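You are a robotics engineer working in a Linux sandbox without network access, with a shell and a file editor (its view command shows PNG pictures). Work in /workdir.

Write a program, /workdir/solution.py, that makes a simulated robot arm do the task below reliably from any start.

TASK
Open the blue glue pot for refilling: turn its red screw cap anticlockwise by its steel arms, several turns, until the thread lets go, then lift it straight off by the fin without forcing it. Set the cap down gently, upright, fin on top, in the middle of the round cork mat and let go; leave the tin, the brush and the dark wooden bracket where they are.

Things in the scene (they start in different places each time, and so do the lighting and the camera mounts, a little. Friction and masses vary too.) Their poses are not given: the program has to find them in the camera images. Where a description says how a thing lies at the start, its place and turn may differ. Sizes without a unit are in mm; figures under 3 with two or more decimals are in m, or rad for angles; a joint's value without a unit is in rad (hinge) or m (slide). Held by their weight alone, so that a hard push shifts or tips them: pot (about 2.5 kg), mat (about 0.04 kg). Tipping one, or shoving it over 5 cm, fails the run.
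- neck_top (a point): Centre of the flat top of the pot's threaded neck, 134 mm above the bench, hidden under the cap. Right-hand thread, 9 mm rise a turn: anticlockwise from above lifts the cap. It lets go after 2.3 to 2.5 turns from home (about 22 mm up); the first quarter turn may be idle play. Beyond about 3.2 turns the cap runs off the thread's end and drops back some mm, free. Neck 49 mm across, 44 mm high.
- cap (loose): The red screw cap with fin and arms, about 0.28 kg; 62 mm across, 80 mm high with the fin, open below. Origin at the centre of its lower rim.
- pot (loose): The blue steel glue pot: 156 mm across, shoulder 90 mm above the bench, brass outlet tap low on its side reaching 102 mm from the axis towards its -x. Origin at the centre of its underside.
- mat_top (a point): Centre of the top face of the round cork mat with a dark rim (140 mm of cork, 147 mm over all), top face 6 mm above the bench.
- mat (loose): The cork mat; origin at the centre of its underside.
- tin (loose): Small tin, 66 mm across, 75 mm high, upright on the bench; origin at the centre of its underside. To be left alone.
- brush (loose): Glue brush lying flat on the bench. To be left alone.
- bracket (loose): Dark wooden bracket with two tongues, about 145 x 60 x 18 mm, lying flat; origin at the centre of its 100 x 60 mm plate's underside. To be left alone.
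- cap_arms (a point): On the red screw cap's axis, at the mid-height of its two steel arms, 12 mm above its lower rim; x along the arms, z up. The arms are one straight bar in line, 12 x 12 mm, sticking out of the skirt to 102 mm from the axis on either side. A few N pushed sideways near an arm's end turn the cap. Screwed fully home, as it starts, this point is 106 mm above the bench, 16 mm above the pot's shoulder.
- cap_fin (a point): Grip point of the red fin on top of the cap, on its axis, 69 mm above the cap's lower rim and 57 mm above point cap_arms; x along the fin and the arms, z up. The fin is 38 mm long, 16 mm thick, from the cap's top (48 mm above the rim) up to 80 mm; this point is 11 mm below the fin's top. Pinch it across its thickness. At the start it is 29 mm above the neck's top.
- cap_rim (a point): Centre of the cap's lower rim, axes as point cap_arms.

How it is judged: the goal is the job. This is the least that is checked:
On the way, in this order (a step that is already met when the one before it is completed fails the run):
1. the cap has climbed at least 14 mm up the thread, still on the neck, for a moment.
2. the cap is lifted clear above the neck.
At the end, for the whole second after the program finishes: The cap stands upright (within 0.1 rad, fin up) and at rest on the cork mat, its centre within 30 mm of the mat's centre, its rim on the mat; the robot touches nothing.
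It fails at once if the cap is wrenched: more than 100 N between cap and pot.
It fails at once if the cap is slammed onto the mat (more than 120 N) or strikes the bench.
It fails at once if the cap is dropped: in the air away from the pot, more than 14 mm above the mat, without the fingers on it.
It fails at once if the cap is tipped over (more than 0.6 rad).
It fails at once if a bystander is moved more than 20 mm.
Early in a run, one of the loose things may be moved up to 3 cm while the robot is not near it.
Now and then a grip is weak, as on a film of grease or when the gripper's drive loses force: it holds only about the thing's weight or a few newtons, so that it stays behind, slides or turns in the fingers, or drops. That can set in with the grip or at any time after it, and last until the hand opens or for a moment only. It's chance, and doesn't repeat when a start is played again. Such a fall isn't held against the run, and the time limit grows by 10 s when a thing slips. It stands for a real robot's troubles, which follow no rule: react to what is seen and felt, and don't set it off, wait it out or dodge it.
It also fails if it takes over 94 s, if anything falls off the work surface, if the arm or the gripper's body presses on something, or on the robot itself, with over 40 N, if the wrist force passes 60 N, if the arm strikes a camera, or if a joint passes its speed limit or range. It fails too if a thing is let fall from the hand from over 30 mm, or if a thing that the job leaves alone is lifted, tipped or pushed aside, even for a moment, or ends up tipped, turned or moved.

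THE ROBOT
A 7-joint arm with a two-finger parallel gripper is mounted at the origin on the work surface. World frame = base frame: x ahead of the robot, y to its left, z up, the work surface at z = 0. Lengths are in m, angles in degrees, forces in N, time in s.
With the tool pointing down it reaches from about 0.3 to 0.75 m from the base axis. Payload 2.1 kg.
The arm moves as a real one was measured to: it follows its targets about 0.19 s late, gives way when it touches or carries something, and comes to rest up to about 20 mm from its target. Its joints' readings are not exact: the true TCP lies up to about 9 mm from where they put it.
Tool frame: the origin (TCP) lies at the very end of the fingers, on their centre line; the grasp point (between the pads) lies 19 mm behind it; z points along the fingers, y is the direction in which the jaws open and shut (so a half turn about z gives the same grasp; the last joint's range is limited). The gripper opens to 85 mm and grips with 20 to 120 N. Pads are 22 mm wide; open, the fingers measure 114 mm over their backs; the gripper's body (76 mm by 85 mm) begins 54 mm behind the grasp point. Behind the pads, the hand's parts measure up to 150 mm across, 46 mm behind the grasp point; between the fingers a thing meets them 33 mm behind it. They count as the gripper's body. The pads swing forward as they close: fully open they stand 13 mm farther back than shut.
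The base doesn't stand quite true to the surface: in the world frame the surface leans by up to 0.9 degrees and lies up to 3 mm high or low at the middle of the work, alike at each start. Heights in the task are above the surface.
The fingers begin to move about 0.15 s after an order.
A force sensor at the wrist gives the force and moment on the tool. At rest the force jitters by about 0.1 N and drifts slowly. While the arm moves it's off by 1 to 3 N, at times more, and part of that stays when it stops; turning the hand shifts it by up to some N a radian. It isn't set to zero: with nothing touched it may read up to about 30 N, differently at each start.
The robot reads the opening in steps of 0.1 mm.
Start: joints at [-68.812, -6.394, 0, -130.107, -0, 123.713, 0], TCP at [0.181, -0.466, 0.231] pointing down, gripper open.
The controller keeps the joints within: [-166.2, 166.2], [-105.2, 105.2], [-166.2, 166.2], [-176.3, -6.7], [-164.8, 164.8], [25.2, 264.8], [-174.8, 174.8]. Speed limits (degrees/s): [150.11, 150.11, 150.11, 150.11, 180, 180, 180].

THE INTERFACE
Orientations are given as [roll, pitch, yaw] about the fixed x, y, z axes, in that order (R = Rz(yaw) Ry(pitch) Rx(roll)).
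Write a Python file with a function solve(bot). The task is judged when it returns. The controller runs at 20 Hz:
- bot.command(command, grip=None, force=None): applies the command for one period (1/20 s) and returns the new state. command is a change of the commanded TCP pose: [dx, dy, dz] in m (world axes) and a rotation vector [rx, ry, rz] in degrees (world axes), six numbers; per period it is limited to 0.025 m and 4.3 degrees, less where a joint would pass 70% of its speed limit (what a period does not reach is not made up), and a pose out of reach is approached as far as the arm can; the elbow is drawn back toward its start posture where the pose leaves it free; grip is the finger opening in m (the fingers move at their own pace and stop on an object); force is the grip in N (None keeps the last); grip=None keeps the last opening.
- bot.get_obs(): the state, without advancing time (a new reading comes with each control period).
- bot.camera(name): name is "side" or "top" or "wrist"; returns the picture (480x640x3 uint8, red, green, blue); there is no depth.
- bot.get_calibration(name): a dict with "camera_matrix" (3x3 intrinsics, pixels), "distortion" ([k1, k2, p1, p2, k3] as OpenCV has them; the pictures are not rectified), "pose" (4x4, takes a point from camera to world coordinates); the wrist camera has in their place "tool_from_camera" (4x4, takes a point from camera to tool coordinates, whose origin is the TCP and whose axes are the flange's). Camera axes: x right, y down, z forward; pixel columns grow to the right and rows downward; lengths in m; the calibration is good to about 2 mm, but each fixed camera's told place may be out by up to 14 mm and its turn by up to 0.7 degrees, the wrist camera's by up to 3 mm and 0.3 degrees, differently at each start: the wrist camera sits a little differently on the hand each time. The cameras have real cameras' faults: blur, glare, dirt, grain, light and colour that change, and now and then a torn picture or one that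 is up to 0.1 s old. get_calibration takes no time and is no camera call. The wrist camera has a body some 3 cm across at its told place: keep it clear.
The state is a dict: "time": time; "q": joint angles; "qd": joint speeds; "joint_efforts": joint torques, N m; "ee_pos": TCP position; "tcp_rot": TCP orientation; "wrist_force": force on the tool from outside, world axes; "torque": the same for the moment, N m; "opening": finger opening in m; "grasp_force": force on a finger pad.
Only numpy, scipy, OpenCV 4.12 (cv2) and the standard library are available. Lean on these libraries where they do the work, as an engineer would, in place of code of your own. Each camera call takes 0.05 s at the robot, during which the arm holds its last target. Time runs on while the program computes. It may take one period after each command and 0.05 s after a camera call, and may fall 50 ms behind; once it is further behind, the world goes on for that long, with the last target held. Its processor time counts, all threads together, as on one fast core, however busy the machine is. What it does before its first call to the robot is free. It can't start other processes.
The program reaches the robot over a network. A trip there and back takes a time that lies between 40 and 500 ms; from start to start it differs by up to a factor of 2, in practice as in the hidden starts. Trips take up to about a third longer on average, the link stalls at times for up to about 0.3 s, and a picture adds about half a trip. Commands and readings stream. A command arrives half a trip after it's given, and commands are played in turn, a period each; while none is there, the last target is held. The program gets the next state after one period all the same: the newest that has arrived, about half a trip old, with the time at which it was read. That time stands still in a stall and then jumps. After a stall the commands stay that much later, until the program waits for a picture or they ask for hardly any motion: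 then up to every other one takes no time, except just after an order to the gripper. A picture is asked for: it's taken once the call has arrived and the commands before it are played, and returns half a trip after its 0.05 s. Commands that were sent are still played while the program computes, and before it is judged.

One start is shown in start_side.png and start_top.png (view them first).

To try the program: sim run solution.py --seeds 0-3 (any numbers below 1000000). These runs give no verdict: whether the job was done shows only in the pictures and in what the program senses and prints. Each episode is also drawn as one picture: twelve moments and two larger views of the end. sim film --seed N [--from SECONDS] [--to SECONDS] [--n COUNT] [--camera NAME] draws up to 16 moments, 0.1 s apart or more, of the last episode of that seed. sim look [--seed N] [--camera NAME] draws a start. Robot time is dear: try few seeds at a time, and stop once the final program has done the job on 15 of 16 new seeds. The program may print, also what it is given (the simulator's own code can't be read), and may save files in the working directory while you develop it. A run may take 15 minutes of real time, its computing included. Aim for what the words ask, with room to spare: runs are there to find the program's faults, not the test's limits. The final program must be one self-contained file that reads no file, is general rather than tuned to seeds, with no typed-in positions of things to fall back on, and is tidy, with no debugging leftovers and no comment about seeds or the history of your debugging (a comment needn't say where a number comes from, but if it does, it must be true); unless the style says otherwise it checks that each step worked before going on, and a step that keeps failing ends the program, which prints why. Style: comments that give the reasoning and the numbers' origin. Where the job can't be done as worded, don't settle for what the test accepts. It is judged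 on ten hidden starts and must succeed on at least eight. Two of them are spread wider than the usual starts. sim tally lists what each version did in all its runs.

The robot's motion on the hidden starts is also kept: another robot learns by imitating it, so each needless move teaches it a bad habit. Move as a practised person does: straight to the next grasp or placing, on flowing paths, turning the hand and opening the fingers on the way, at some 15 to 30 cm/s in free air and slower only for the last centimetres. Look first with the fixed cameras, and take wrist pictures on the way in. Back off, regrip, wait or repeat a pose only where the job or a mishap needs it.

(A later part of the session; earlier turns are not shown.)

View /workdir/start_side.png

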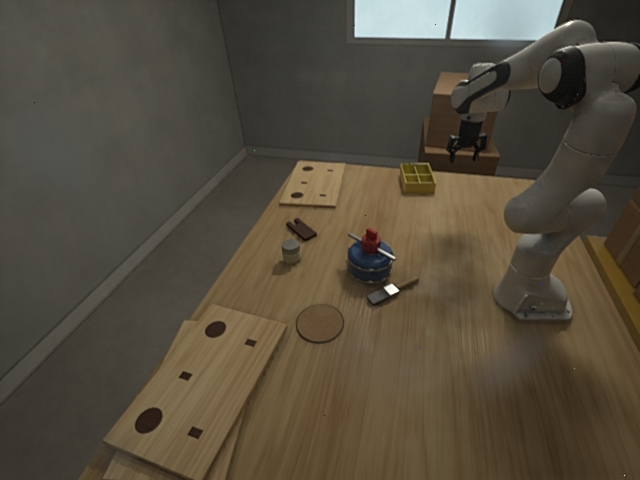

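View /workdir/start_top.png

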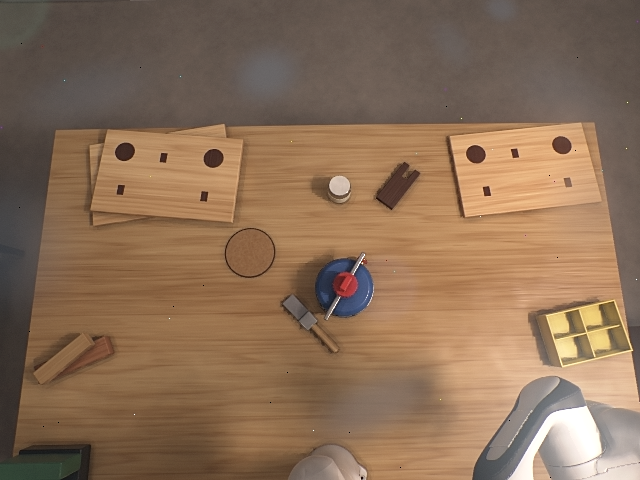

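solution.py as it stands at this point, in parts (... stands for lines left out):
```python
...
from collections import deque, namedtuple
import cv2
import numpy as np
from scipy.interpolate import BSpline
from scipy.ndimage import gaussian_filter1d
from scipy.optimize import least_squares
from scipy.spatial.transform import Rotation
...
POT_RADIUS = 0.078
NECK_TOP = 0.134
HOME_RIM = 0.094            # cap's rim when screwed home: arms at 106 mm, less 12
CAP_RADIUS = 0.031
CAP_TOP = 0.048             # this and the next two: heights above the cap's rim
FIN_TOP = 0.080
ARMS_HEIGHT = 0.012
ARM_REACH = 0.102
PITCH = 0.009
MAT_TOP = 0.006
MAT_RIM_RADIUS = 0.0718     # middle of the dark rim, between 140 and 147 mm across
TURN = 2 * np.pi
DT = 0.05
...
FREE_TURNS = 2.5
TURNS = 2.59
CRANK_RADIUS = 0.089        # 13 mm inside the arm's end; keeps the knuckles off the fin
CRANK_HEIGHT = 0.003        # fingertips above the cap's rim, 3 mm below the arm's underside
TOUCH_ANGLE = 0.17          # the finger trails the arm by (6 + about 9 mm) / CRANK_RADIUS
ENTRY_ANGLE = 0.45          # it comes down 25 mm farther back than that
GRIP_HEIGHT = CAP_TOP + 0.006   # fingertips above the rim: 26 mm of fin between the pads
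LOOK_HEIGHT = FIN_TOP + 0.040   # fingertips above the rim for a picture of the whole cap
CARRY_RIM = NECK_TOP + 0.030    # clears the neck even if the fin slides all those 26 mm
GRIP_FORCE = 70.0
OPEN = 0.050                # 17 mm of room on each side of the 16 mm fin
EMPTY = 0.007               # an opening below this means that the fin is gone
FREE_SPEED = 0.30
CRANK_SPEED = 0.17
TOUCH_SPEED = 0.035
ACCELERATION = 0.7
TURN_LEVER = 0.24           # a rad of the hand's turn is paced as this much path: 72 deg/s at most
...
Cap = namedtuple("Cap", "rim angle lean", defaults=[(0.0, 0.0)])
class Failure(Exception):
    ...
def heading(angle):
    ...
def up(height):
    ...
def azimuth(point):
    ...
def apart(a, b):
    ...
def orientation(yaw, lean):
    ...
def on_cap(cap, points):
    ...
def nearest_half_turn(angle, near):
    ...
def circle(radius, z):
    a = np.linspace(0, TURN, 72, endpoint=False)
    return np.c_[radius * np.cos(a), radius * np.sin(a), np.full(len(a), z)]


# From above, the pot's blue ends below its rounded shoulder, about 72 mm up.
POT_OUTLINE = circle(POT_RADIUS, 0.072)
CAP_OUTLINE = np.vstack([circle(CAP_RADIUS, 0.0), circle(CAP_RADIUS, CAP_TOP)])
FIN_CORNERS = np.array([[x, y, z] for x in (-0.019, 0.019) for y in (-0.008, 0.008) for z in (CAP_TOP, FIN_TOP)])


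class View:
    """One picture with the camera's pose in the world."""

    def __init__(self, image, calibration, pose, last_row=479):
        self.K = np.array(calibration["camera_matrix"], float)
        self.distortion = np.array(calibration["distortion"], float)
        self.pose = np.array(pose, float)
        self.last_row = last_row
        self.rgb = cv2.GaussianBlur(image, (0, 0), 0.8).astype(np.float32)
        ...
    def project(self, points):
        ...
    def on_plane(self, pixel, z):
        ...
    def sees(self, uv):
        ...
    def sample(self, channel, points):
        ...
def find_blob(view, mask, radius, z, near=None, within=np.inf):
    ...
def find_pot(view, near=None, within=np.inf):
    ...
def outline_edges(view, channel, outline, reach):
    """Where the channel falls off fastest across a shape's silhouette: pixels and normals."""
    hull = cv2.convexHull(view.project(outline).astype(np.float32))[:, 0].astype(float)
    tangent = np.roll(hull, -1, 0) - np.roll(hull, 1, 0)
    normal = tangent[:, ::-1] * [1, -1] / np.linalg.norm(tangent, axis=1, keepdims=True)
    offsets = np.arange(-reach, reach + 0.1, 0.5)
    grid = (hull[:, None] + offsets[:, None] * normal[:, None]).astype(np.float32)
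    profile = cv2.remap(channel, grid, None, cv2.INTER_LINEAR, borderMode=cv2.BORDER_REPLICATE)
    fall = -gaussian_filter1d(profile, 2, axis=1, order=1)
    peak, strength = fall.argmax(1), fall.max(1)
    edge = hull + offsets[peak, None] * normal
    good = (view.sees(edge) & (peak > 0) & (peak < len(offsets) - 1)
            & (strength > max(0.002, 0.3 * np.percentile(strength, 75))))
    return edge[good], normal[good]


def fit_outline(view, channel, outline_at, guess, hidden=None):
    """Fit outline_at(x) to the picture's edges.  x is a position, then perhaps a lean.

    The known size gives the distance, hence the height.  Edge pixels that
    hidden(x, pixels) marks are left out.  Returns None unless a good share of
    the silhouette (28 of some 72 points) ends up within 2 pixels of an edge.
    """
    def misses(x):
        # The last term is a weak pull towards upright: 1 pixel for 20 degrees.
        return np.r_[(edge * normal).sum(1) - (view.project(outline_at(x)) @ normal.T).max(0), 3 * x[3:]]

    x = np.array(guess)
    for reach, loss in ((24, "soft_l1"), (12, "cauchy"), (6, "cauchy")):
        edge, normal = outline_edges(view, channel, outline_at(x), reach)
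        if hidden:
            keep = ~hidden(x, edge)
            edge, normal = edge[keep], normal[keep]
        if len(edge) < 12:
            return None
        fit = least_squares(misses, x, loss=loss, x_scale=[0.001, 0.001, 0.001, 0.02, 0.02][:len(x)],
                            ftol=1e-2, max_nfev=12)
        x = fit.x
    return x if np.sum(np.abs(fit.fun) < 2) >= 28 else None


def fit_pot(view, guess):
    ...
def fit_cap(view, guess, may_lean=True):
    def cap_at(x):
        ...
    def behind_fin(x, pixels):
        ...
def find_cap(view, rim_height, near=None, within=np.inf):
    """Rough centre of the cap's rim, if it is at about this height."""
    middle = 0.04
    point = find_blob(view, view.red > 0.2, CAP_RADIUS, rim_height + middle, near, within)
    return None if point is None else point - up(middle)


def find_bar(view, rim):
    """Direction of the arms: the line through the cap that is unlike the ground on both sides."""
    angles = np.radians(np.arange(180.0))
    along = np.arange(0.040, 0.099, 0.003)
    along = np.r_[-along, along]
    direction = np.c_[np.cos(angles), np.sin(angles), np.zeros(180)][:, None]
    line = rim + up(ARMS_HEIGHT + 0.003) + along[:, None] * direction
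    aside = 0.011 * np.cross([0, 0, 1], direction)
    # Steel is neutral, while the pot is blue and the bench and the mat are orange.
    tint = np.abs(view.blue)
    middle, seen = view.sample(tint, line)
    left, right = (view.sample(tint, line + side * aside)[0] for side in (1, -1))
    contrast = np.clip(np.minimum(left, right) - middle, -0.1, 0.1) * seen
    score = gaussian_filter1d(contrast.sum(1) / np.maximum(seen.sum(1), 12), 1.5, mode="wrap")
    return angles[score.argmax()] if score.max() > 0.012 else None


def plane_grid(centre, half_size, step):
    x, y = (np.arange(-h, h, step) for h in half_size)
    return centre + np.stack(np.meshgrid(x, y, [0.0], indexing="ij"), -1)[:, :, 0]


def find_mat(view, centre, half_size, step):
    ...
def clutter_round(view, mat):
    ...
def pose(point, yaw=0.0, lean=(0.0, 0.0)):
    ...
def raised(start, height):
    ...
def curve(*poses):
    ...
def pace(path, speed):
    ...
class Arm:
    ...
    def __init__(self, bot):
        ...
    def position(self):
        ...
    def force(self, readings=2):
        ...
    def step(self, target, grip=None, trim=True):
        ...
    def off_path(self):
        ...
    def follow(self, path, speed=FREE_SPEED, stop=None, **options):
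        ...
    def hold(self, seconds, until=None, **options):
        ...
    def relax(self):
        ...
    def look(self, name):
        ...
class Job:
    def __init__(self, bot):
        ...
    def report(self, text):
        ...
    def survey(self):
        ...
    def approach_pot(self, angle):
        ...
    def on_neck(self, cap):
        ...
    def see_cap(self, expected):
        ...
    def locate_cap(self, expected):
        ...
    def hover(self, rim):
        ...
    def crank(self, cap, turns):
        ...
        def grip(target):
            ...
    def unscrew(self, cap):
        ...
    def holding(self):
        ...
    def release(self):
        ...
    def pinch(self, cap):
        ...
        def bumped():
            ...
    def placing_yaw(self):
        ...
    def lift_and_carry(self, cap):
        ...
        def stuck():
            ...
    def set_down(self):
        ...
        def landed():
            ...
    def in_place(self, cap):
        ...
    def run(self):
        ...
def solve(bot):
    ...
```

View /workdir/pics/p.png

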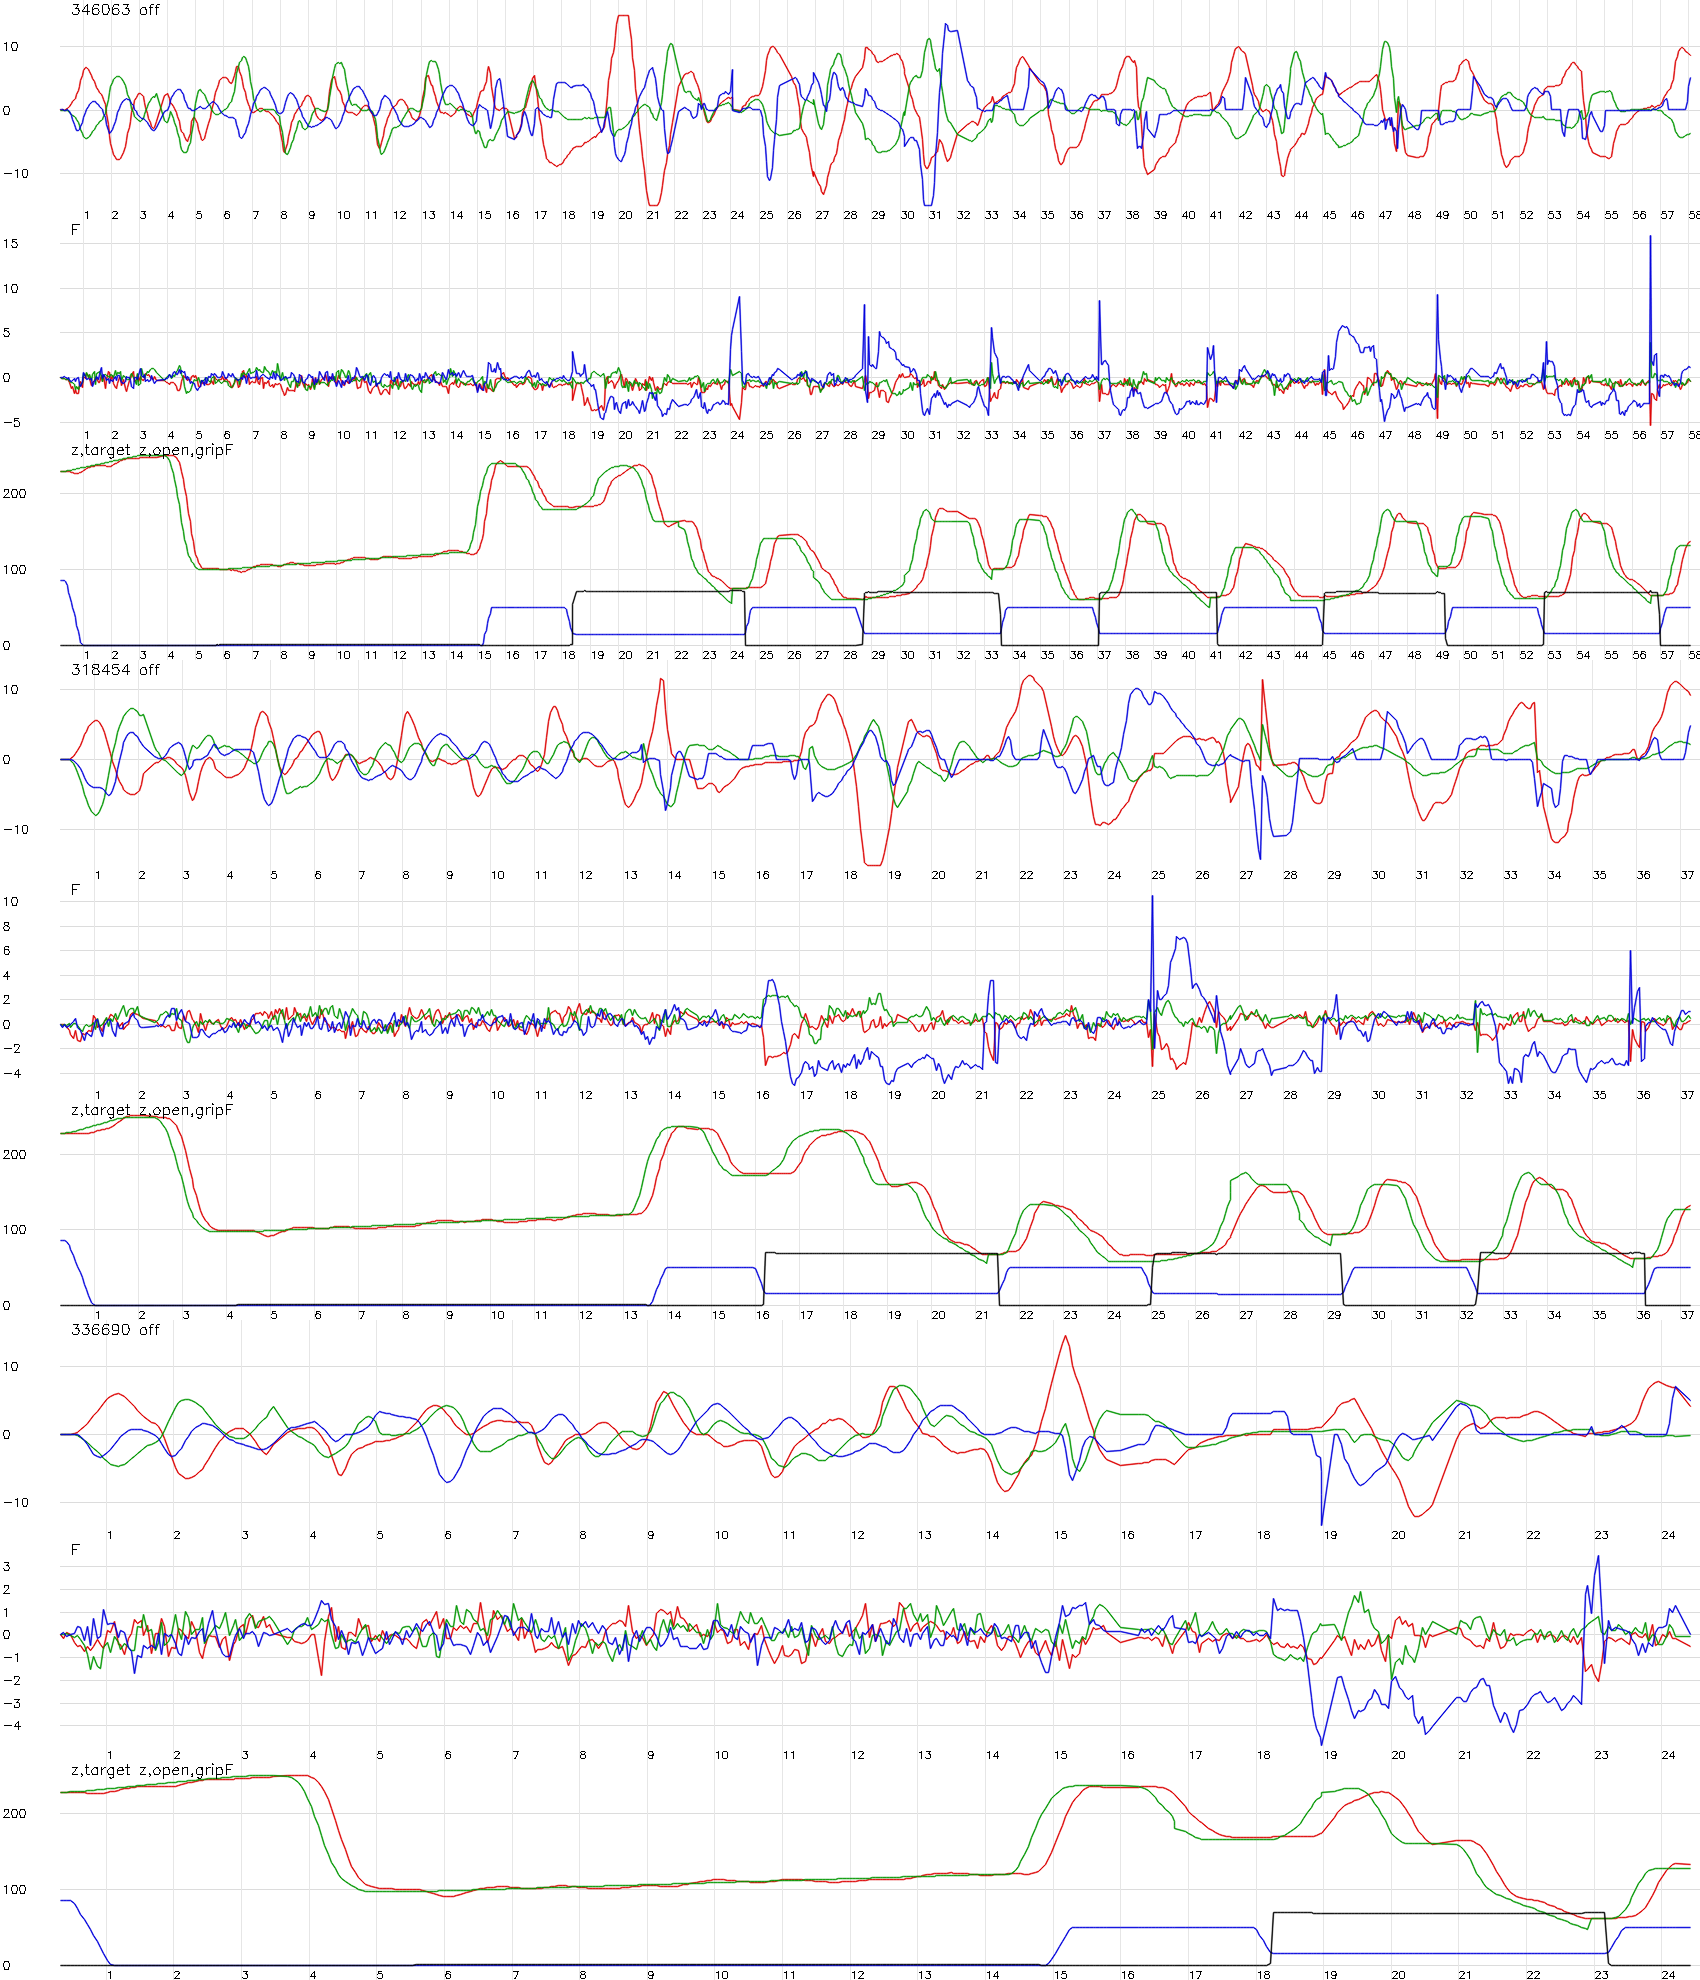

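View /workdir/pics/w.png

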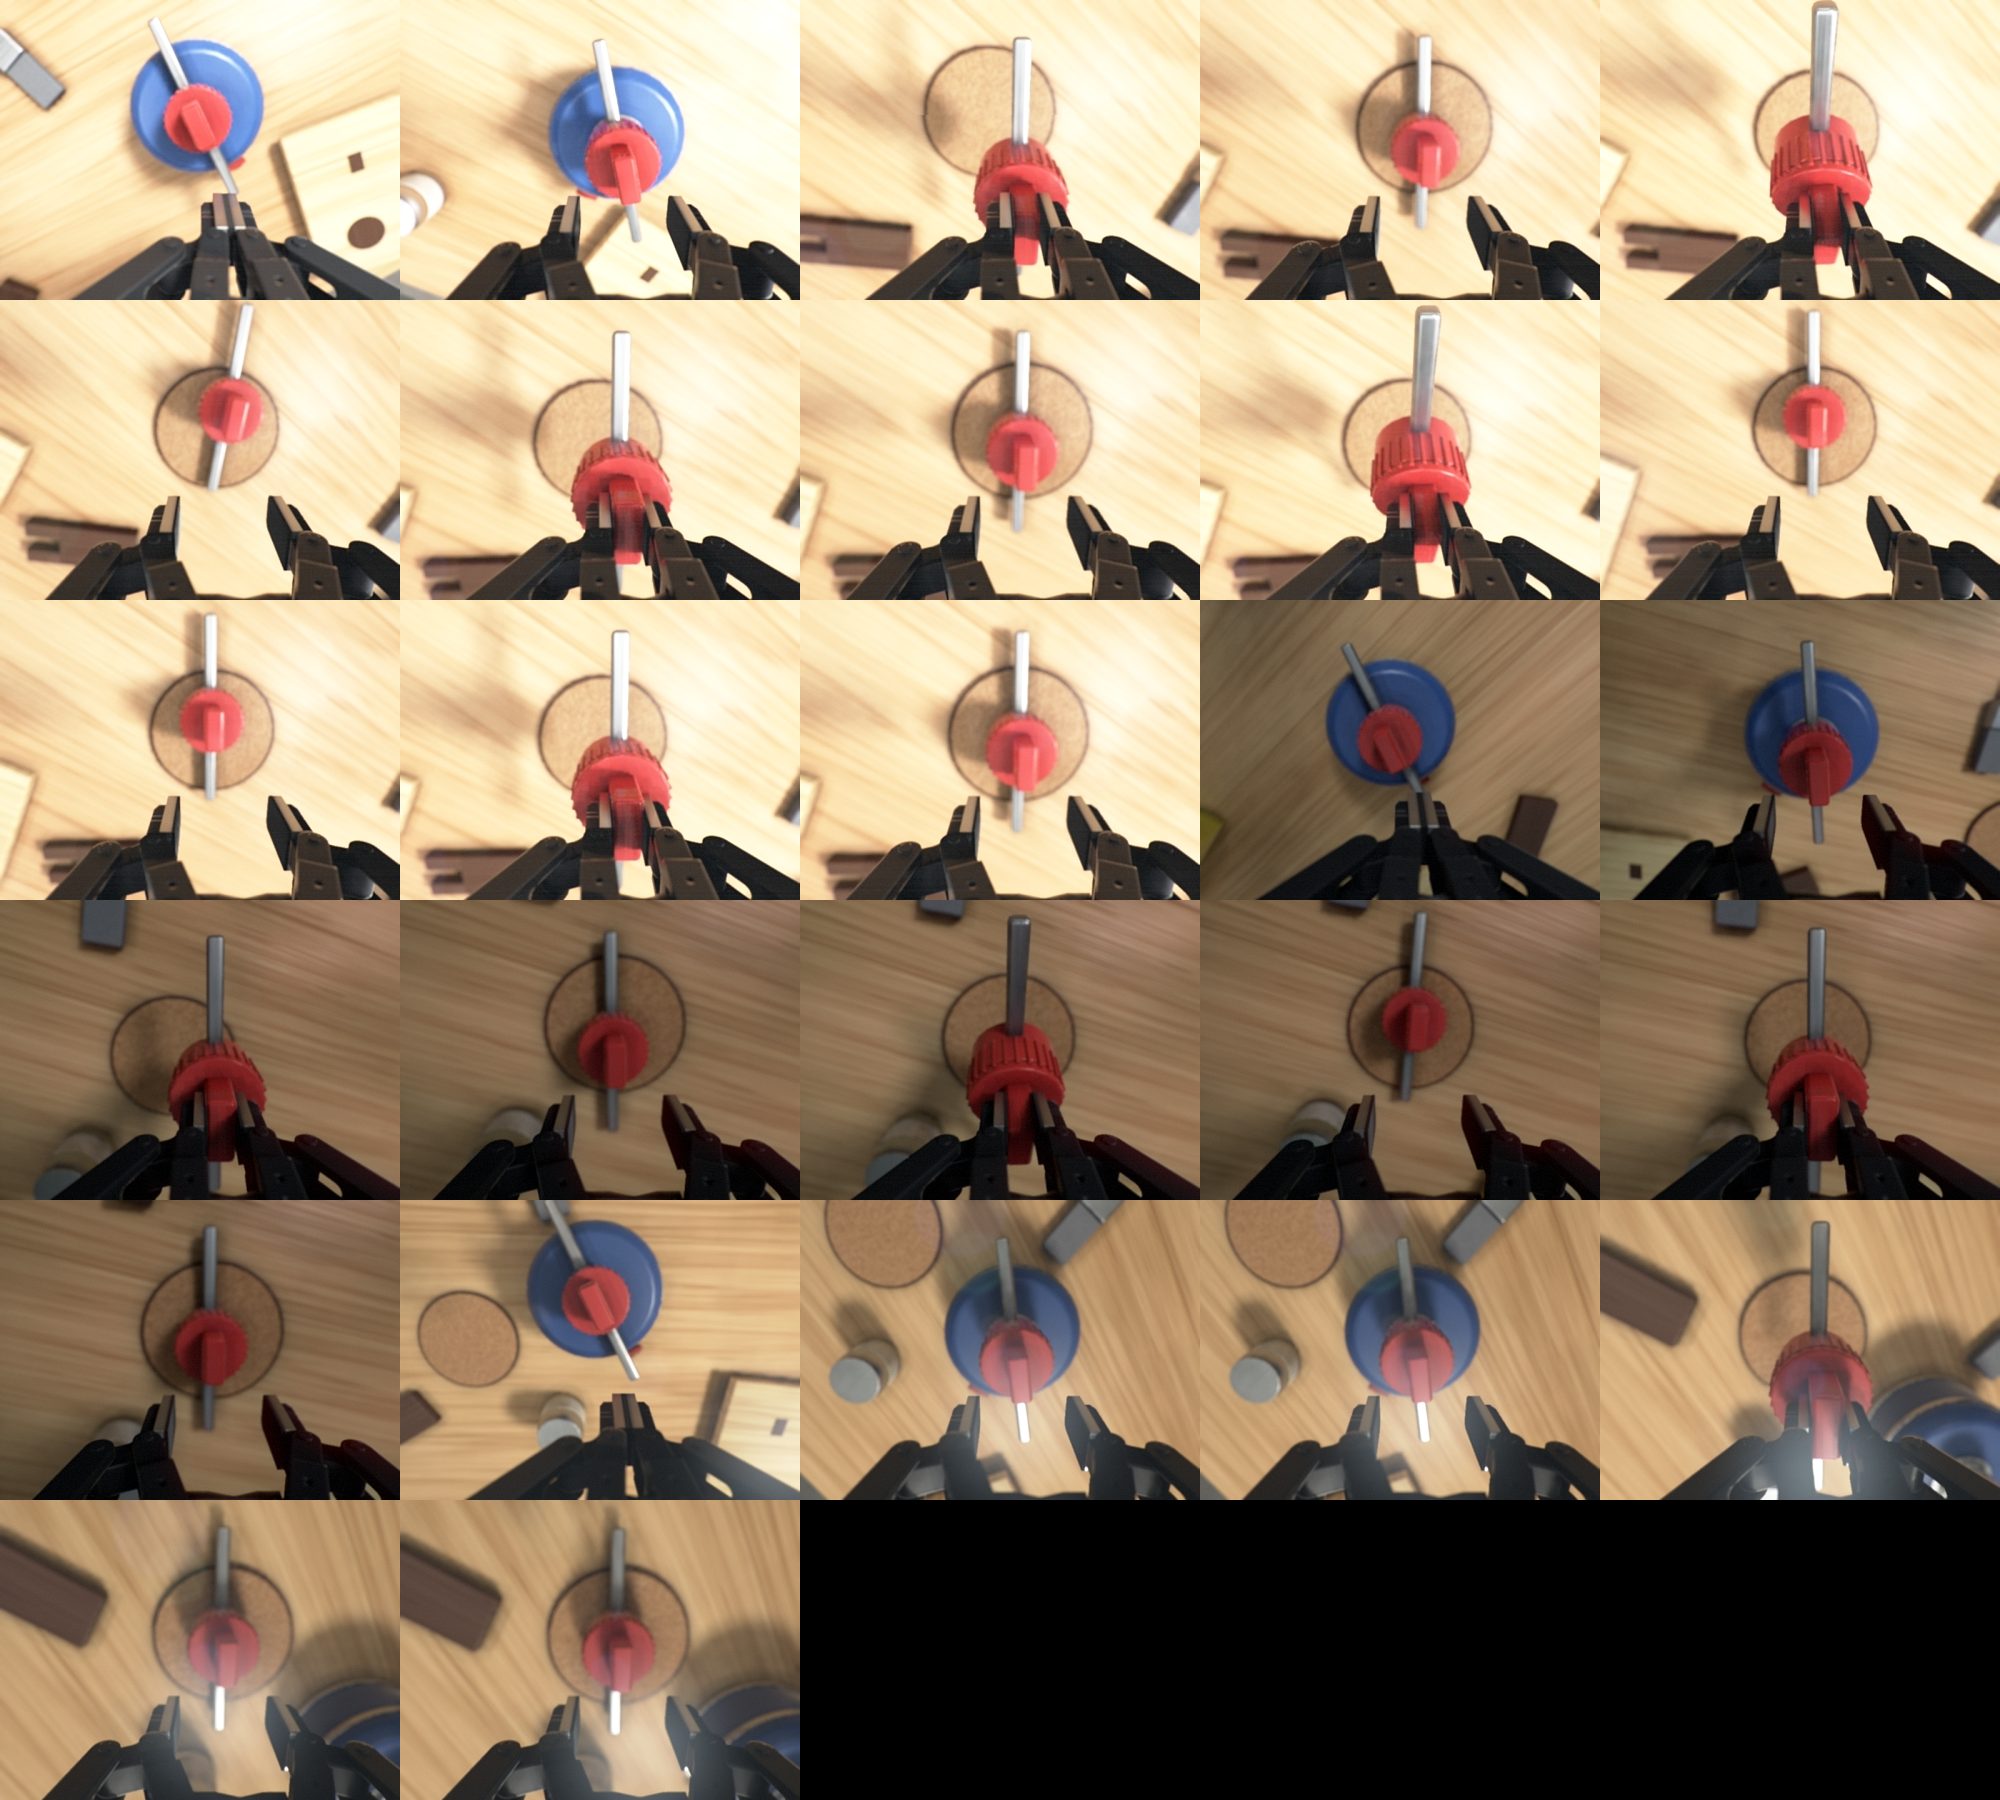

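```bash
cd /workdir; cat > dev/ed.py <<'E'
s=open('/workdir/solution.py').read()
def between(a,b,new):
    global s
    i=s.index(a); j=s.index(b,i) if b else len(s); s=s[:i]+new+s[j:]
def rep(a,b):
    global s
    assert s.count(a)==1,a
    s=s.replace(a,b)
def save(): open('/workdir/solution.py','w').write(s)
E
python3 - <<'E'
exec(open('dev/ed.py').read())
between('def fit_outline(','def find_bar','''def fit_outline(view, channel, outline, guess):
    """Position of an upright shape of known size from its silhouette; the size gives the height.

    Returns None unless half of the silhouette in sight lies within 2 pixels of an edge.
    """
    def misses(position):
        return (edge * normal).sum(1) - (view.project(outline + position) @ normal.T).max(0)

    position = guess
    for reach, loss in ((24, "soft_l1"), (12, "cauchy"), (6, "cauchy")):
        edge, normal, in_sight = outline_edges(view, channel, outline + position, reach)
        if len(edge) < 12:
            return None
        fit = least_squares(misses, position, loss=loss, x_scale=0.001, ftol=1e-2, max_nfev=12)
        position = fit.x
    return position if np.sum(np.abs(fit.fun) < 2) >= max(15, in_sight / 2) else None


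def fit_pot(view, guess):
    # Clipped, so that shading within the blue makes no edges.
    return fit_outline(view, np.clip(view.blue, -0.12, 0.12), POT_OUTLINE, guess)


def fit_cap(view, guess):
    # Clipped likewise, at a level that follows the red's strength, which glare can halve.
    level = 0.6 * np.median(view.sample(view.red, guess + circle(0.02, CAP_TOP)[None])[0])
    if level < 0.03:
        return None
    return fit_outline(view, np.clip(view.red / level, 0, 1) / 4, CAP_OUTLINE, guess)


def find_cap(view, rim_height, near=None, within=np.inf):
    """Rough centre of the cap's rim, if it is at about this height."""
    middle = 0.04
    for threshold in (0.2, 0.1):
        point = find_blob(view, view.red > threshold, CAP_RADIUS, rim_height + middle, near, within)
        if point is not None:
            return point - up(middle)
    return None


''')
rep("return edge[good], normal[good]","return edge[good], normal[good], view.sees(hull).sum()")
rep('''silhouette: pixels and normals."""''','''silhouette.

    Returns those pixels, their outward normals, and how many points were in sight.
    """''')
between("FIN_CORNERS =","\n\nclass View","")
rep('''def plane_grid''','''def bar_pitch(view, rim, angle):
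    """How steeply the arms rise towards the given direction; None if their ends don't show.

    The ends lie on two known rays, 204 mm apart, and their midpoint's height is known.
    """
    centre = rim + up(ARMS_HEIGHT + 0.006)
    along = np.arange(0.070, 0.135, 0.0005)
    across = np.array([-0.012, -0.010, -0.002, 0.002, 0.010, 0.012])
    rays = []
    for direction in (angle, angle + np.pi):
        strip = centre + along[:, None, None] * heading(direction) + across[:, None] * heading(direction + np.pi / 2)
        colour = view.sample(np.dstack([4 * view.blue, np.log(view.total)]), strip)[0]
        left, middle, right = colour.reshape(len(along), 3, 2, 2).mean(2).transpose(1, 0, 2)
        unlike = np.minimum(np.linalg.norm(middle - left, axis=1), np.linalg.norm(middle - right, axis=1))
        # The end is where the middle of the strip stops differing from its sides.
        level = np.percentile(unlike, 75) / 2
        end = np.cumsum(np.minimum(unlike, 2 * level) - level).argmax()
        if level < 0.08 or not 8 < end < len(along) - 8:
            return None
        rays.append(centre + along[end] * heading(direction) - view.pose[:3, 3])

    def span(rise):
        a, b = (ray * (1 + sign * rise / ray[2]) for ray, sign in zip(rays, (1, -1)))
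        return np.linalg.norm(a - b)

    rises = np.linspace(-0.04, 0.04, 81)
    return np.arcsin(min(rises, key=lambda rise: abs(span(rise) - 2 * ARM_REACH)) / ARM_REACH)


def plane_grid''')
save()
E
cat > dev/t2.py <<'E'
import sys; sys.path.insert(0,'.')
from solution import *
import pickle,glob,time
np.set_printoptions(precision=1,suppress=True,linewidth=150)
for f in sorted(glob.glob('data/*run_*'))if len(sys.argv)<2 else [glob.glob(f'data/run_{t}*')[0] for t in sys.argv[1:]]:
    d=pickle.load(open(f,'rb')); print(f); pot=None
    for k,w in enumerate([v for v in d['views'] if v['name']=='wrist']):
        st=w['state']; held=.007<st['opening']<.03; yaw=np.radians(st['tcp_rot'][2]); Rz=Rotation.from_euler('z',-yaw)
        v=View(w['im'],w['cal'],w['pose'],330 if held else w['last_row'])
        if held:
            r=fit_cap(v,st['ee_pos']-up(GRIP_HEIGHT)); print(k,'  held',None if r is None else Rz.apply(r-st['ee_pos'])*1e3); continue
        onp=pot is None or apart(st['ee_pos'],pot)<.06
        if onp:
            p=fit_pot(v,find_pot(v)); pot=p if p is not None else pot
            z=pot[2]+(.094 if k==0 else .094+.0233)
        else: z=pot[2]+.006
        g=find_cap(v,z); r=None if g is None else fit_cap(v,g)
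        if r is None: print(k,'  NONE',g); continue
        rim=v.on_plane(v.project(r+up(CAP_TOP)),z+CAP_TOP)-up(CAP_TOP); a=find_bar(v,rim)
        if a is None: print(k,'nobar'); continue
        a=nearest_half_turn(a,yaw); b=bar_pitch(v,rim,a)
        print(k,'pot' if onp else 'mat','dz %.1f'%((r[2]-z)*1e3),Rz.apply(rim-pot)[:2]*1e3 if onp else '','ang %.0f'%np.degrees(a-yaw),'pitch',b and round(np.degrees(b),1))
E
python3 dev/t2.py
```

```text
data/run_318454.pkl
0 pot dz -6.8 [-0.6  0.4] ang 25 pitch 17.7
1 pot dz -8.5 [-1.2  0.5] ang 3 pitch -2.8
2   held [  7.2   0.4 -64.5]
3 mat dz -3.6  ang 1 pitch -2.2
4   held None
5 mat dz 2.4  ang -4 pitch -3.4
6   held [  2.4  -0.5 -55.3]
7 mat dz -4.8  ang -0 pitch -3.9
data/run_336690.pkl
0 pot dz 2.0 [-1.6  1.5] ang 26 pitch None
1 pot dz -1.1 [-0.9  0.8] ang 7 pitch -1.7
2 pot dz -1.3 [-1.3  0.9] ang 7 pitch -2.2
3   held [ -4.    0.6 -47.1]
4 mat dz 4.4  ang -0 pitch -1.1
5 mat dz 2.0  ang -0 pitch 0.0
data/run_346063.pkl
0 pot dz -1.8 [-3.1  0.6] ang 24 pitch None
1 pot dz -7.0 [-1.9  1.6] ang 12 pitch -1.7
2   held [  6.6   2.2 -66. ]
3 mat dz -2.3  ang -0 pitch -4.5
4   held None
5 mat dz -4.3  ang -9 pitch -9.0
6   held [  5.6   2.7 -59.1]
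7 mat dz -3.5  ang -1 pitch -5.6
8   held None
9 mat dz -6.6  ang 0 pitch -7.3
10 mat dz -4.7  ang 0 pitch -5.6
11   held [  4.5   2.2 -59.1]
12 mat dz -3.6  ang -1 pitch -5.6
data/steprun_336690.pkl
0 pot dz 2.3 [-1.8  1.7] ang 26 pitch None
1 pot dz -8.9 [-3.9 -1.9] ang 4 pitch -3.4
2 pot dz -2.3 [-1.  1.] ang 2 pitch -4.5
3 pot dz -1.9 [0.6 1.6] ang 1 pitch -3.9
4 pot dz -0.3 [1.1 1.8] ang -4 pitch None
5 pot dz 0.1 [1.7 1.7] ang -4 pitch -0.6
6 pot dz -1.8 [0.2 3.6] ang -6 pitch 0.6
7 pot dz -1.1 [1. 4.] ang -4 pitch 0.0
8 pot dz 2.3 [-2.8  2.7] ang 4 pitch -10.2
9   NONE [0.6 0.1 0.1]
10 pot dz 7.1 [0.5 7.1] ang -3 pitch None
11   NONE [0.6 0.1 0.1]
12   NONE [0.6 0.1 0.1]
13   NONE [0.6 0.1 0.1]
14 pot dz 5.5 [-0.8 -4.4] ang -55 pitch None
15   NONE [0.6 0.1 0.1]
data/steprun_348799.pkl
0 pot dz -1.2 [-2.8  0.9] ang 25 pitch 22.5
1 pot dz -10.1 [-2.1 -2.4] ang 5 pitch -2.8
2 pot dz -11.4 [-1.8  2.2] ang 4 pitch -3.4
3 pot dz -7.5 [-1.5  3.1] ang -1 pitch -1.7
4 pot dz -3.5 [-1.5  3.8] ang -2 pitch -3.9
5 pot dz -5.9 [0.4 4. ] ang -2 pitch -2.2
6 pot dz -4.3 [1.1 3.8] ang 0 pitch -4.5
7 pot dz -0.2 [0.3 5.5] ang -5 pitch -11.3
8 pot dz -12.4 [-7.2 -7.4] ang -7 pitch None
9 pot dz -12.8 [-5.5 -6.6] ang -1 pitch None
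10 pot dz -12.3 [-8.1  4.1] ang 3 pitch 4.5
11 pot dz -13.5 [-4.3  5.4] ang 1 pitch 5.6
12 pot dz 2.5 [ 0.7 -2.1] ang 2 pitch None
```

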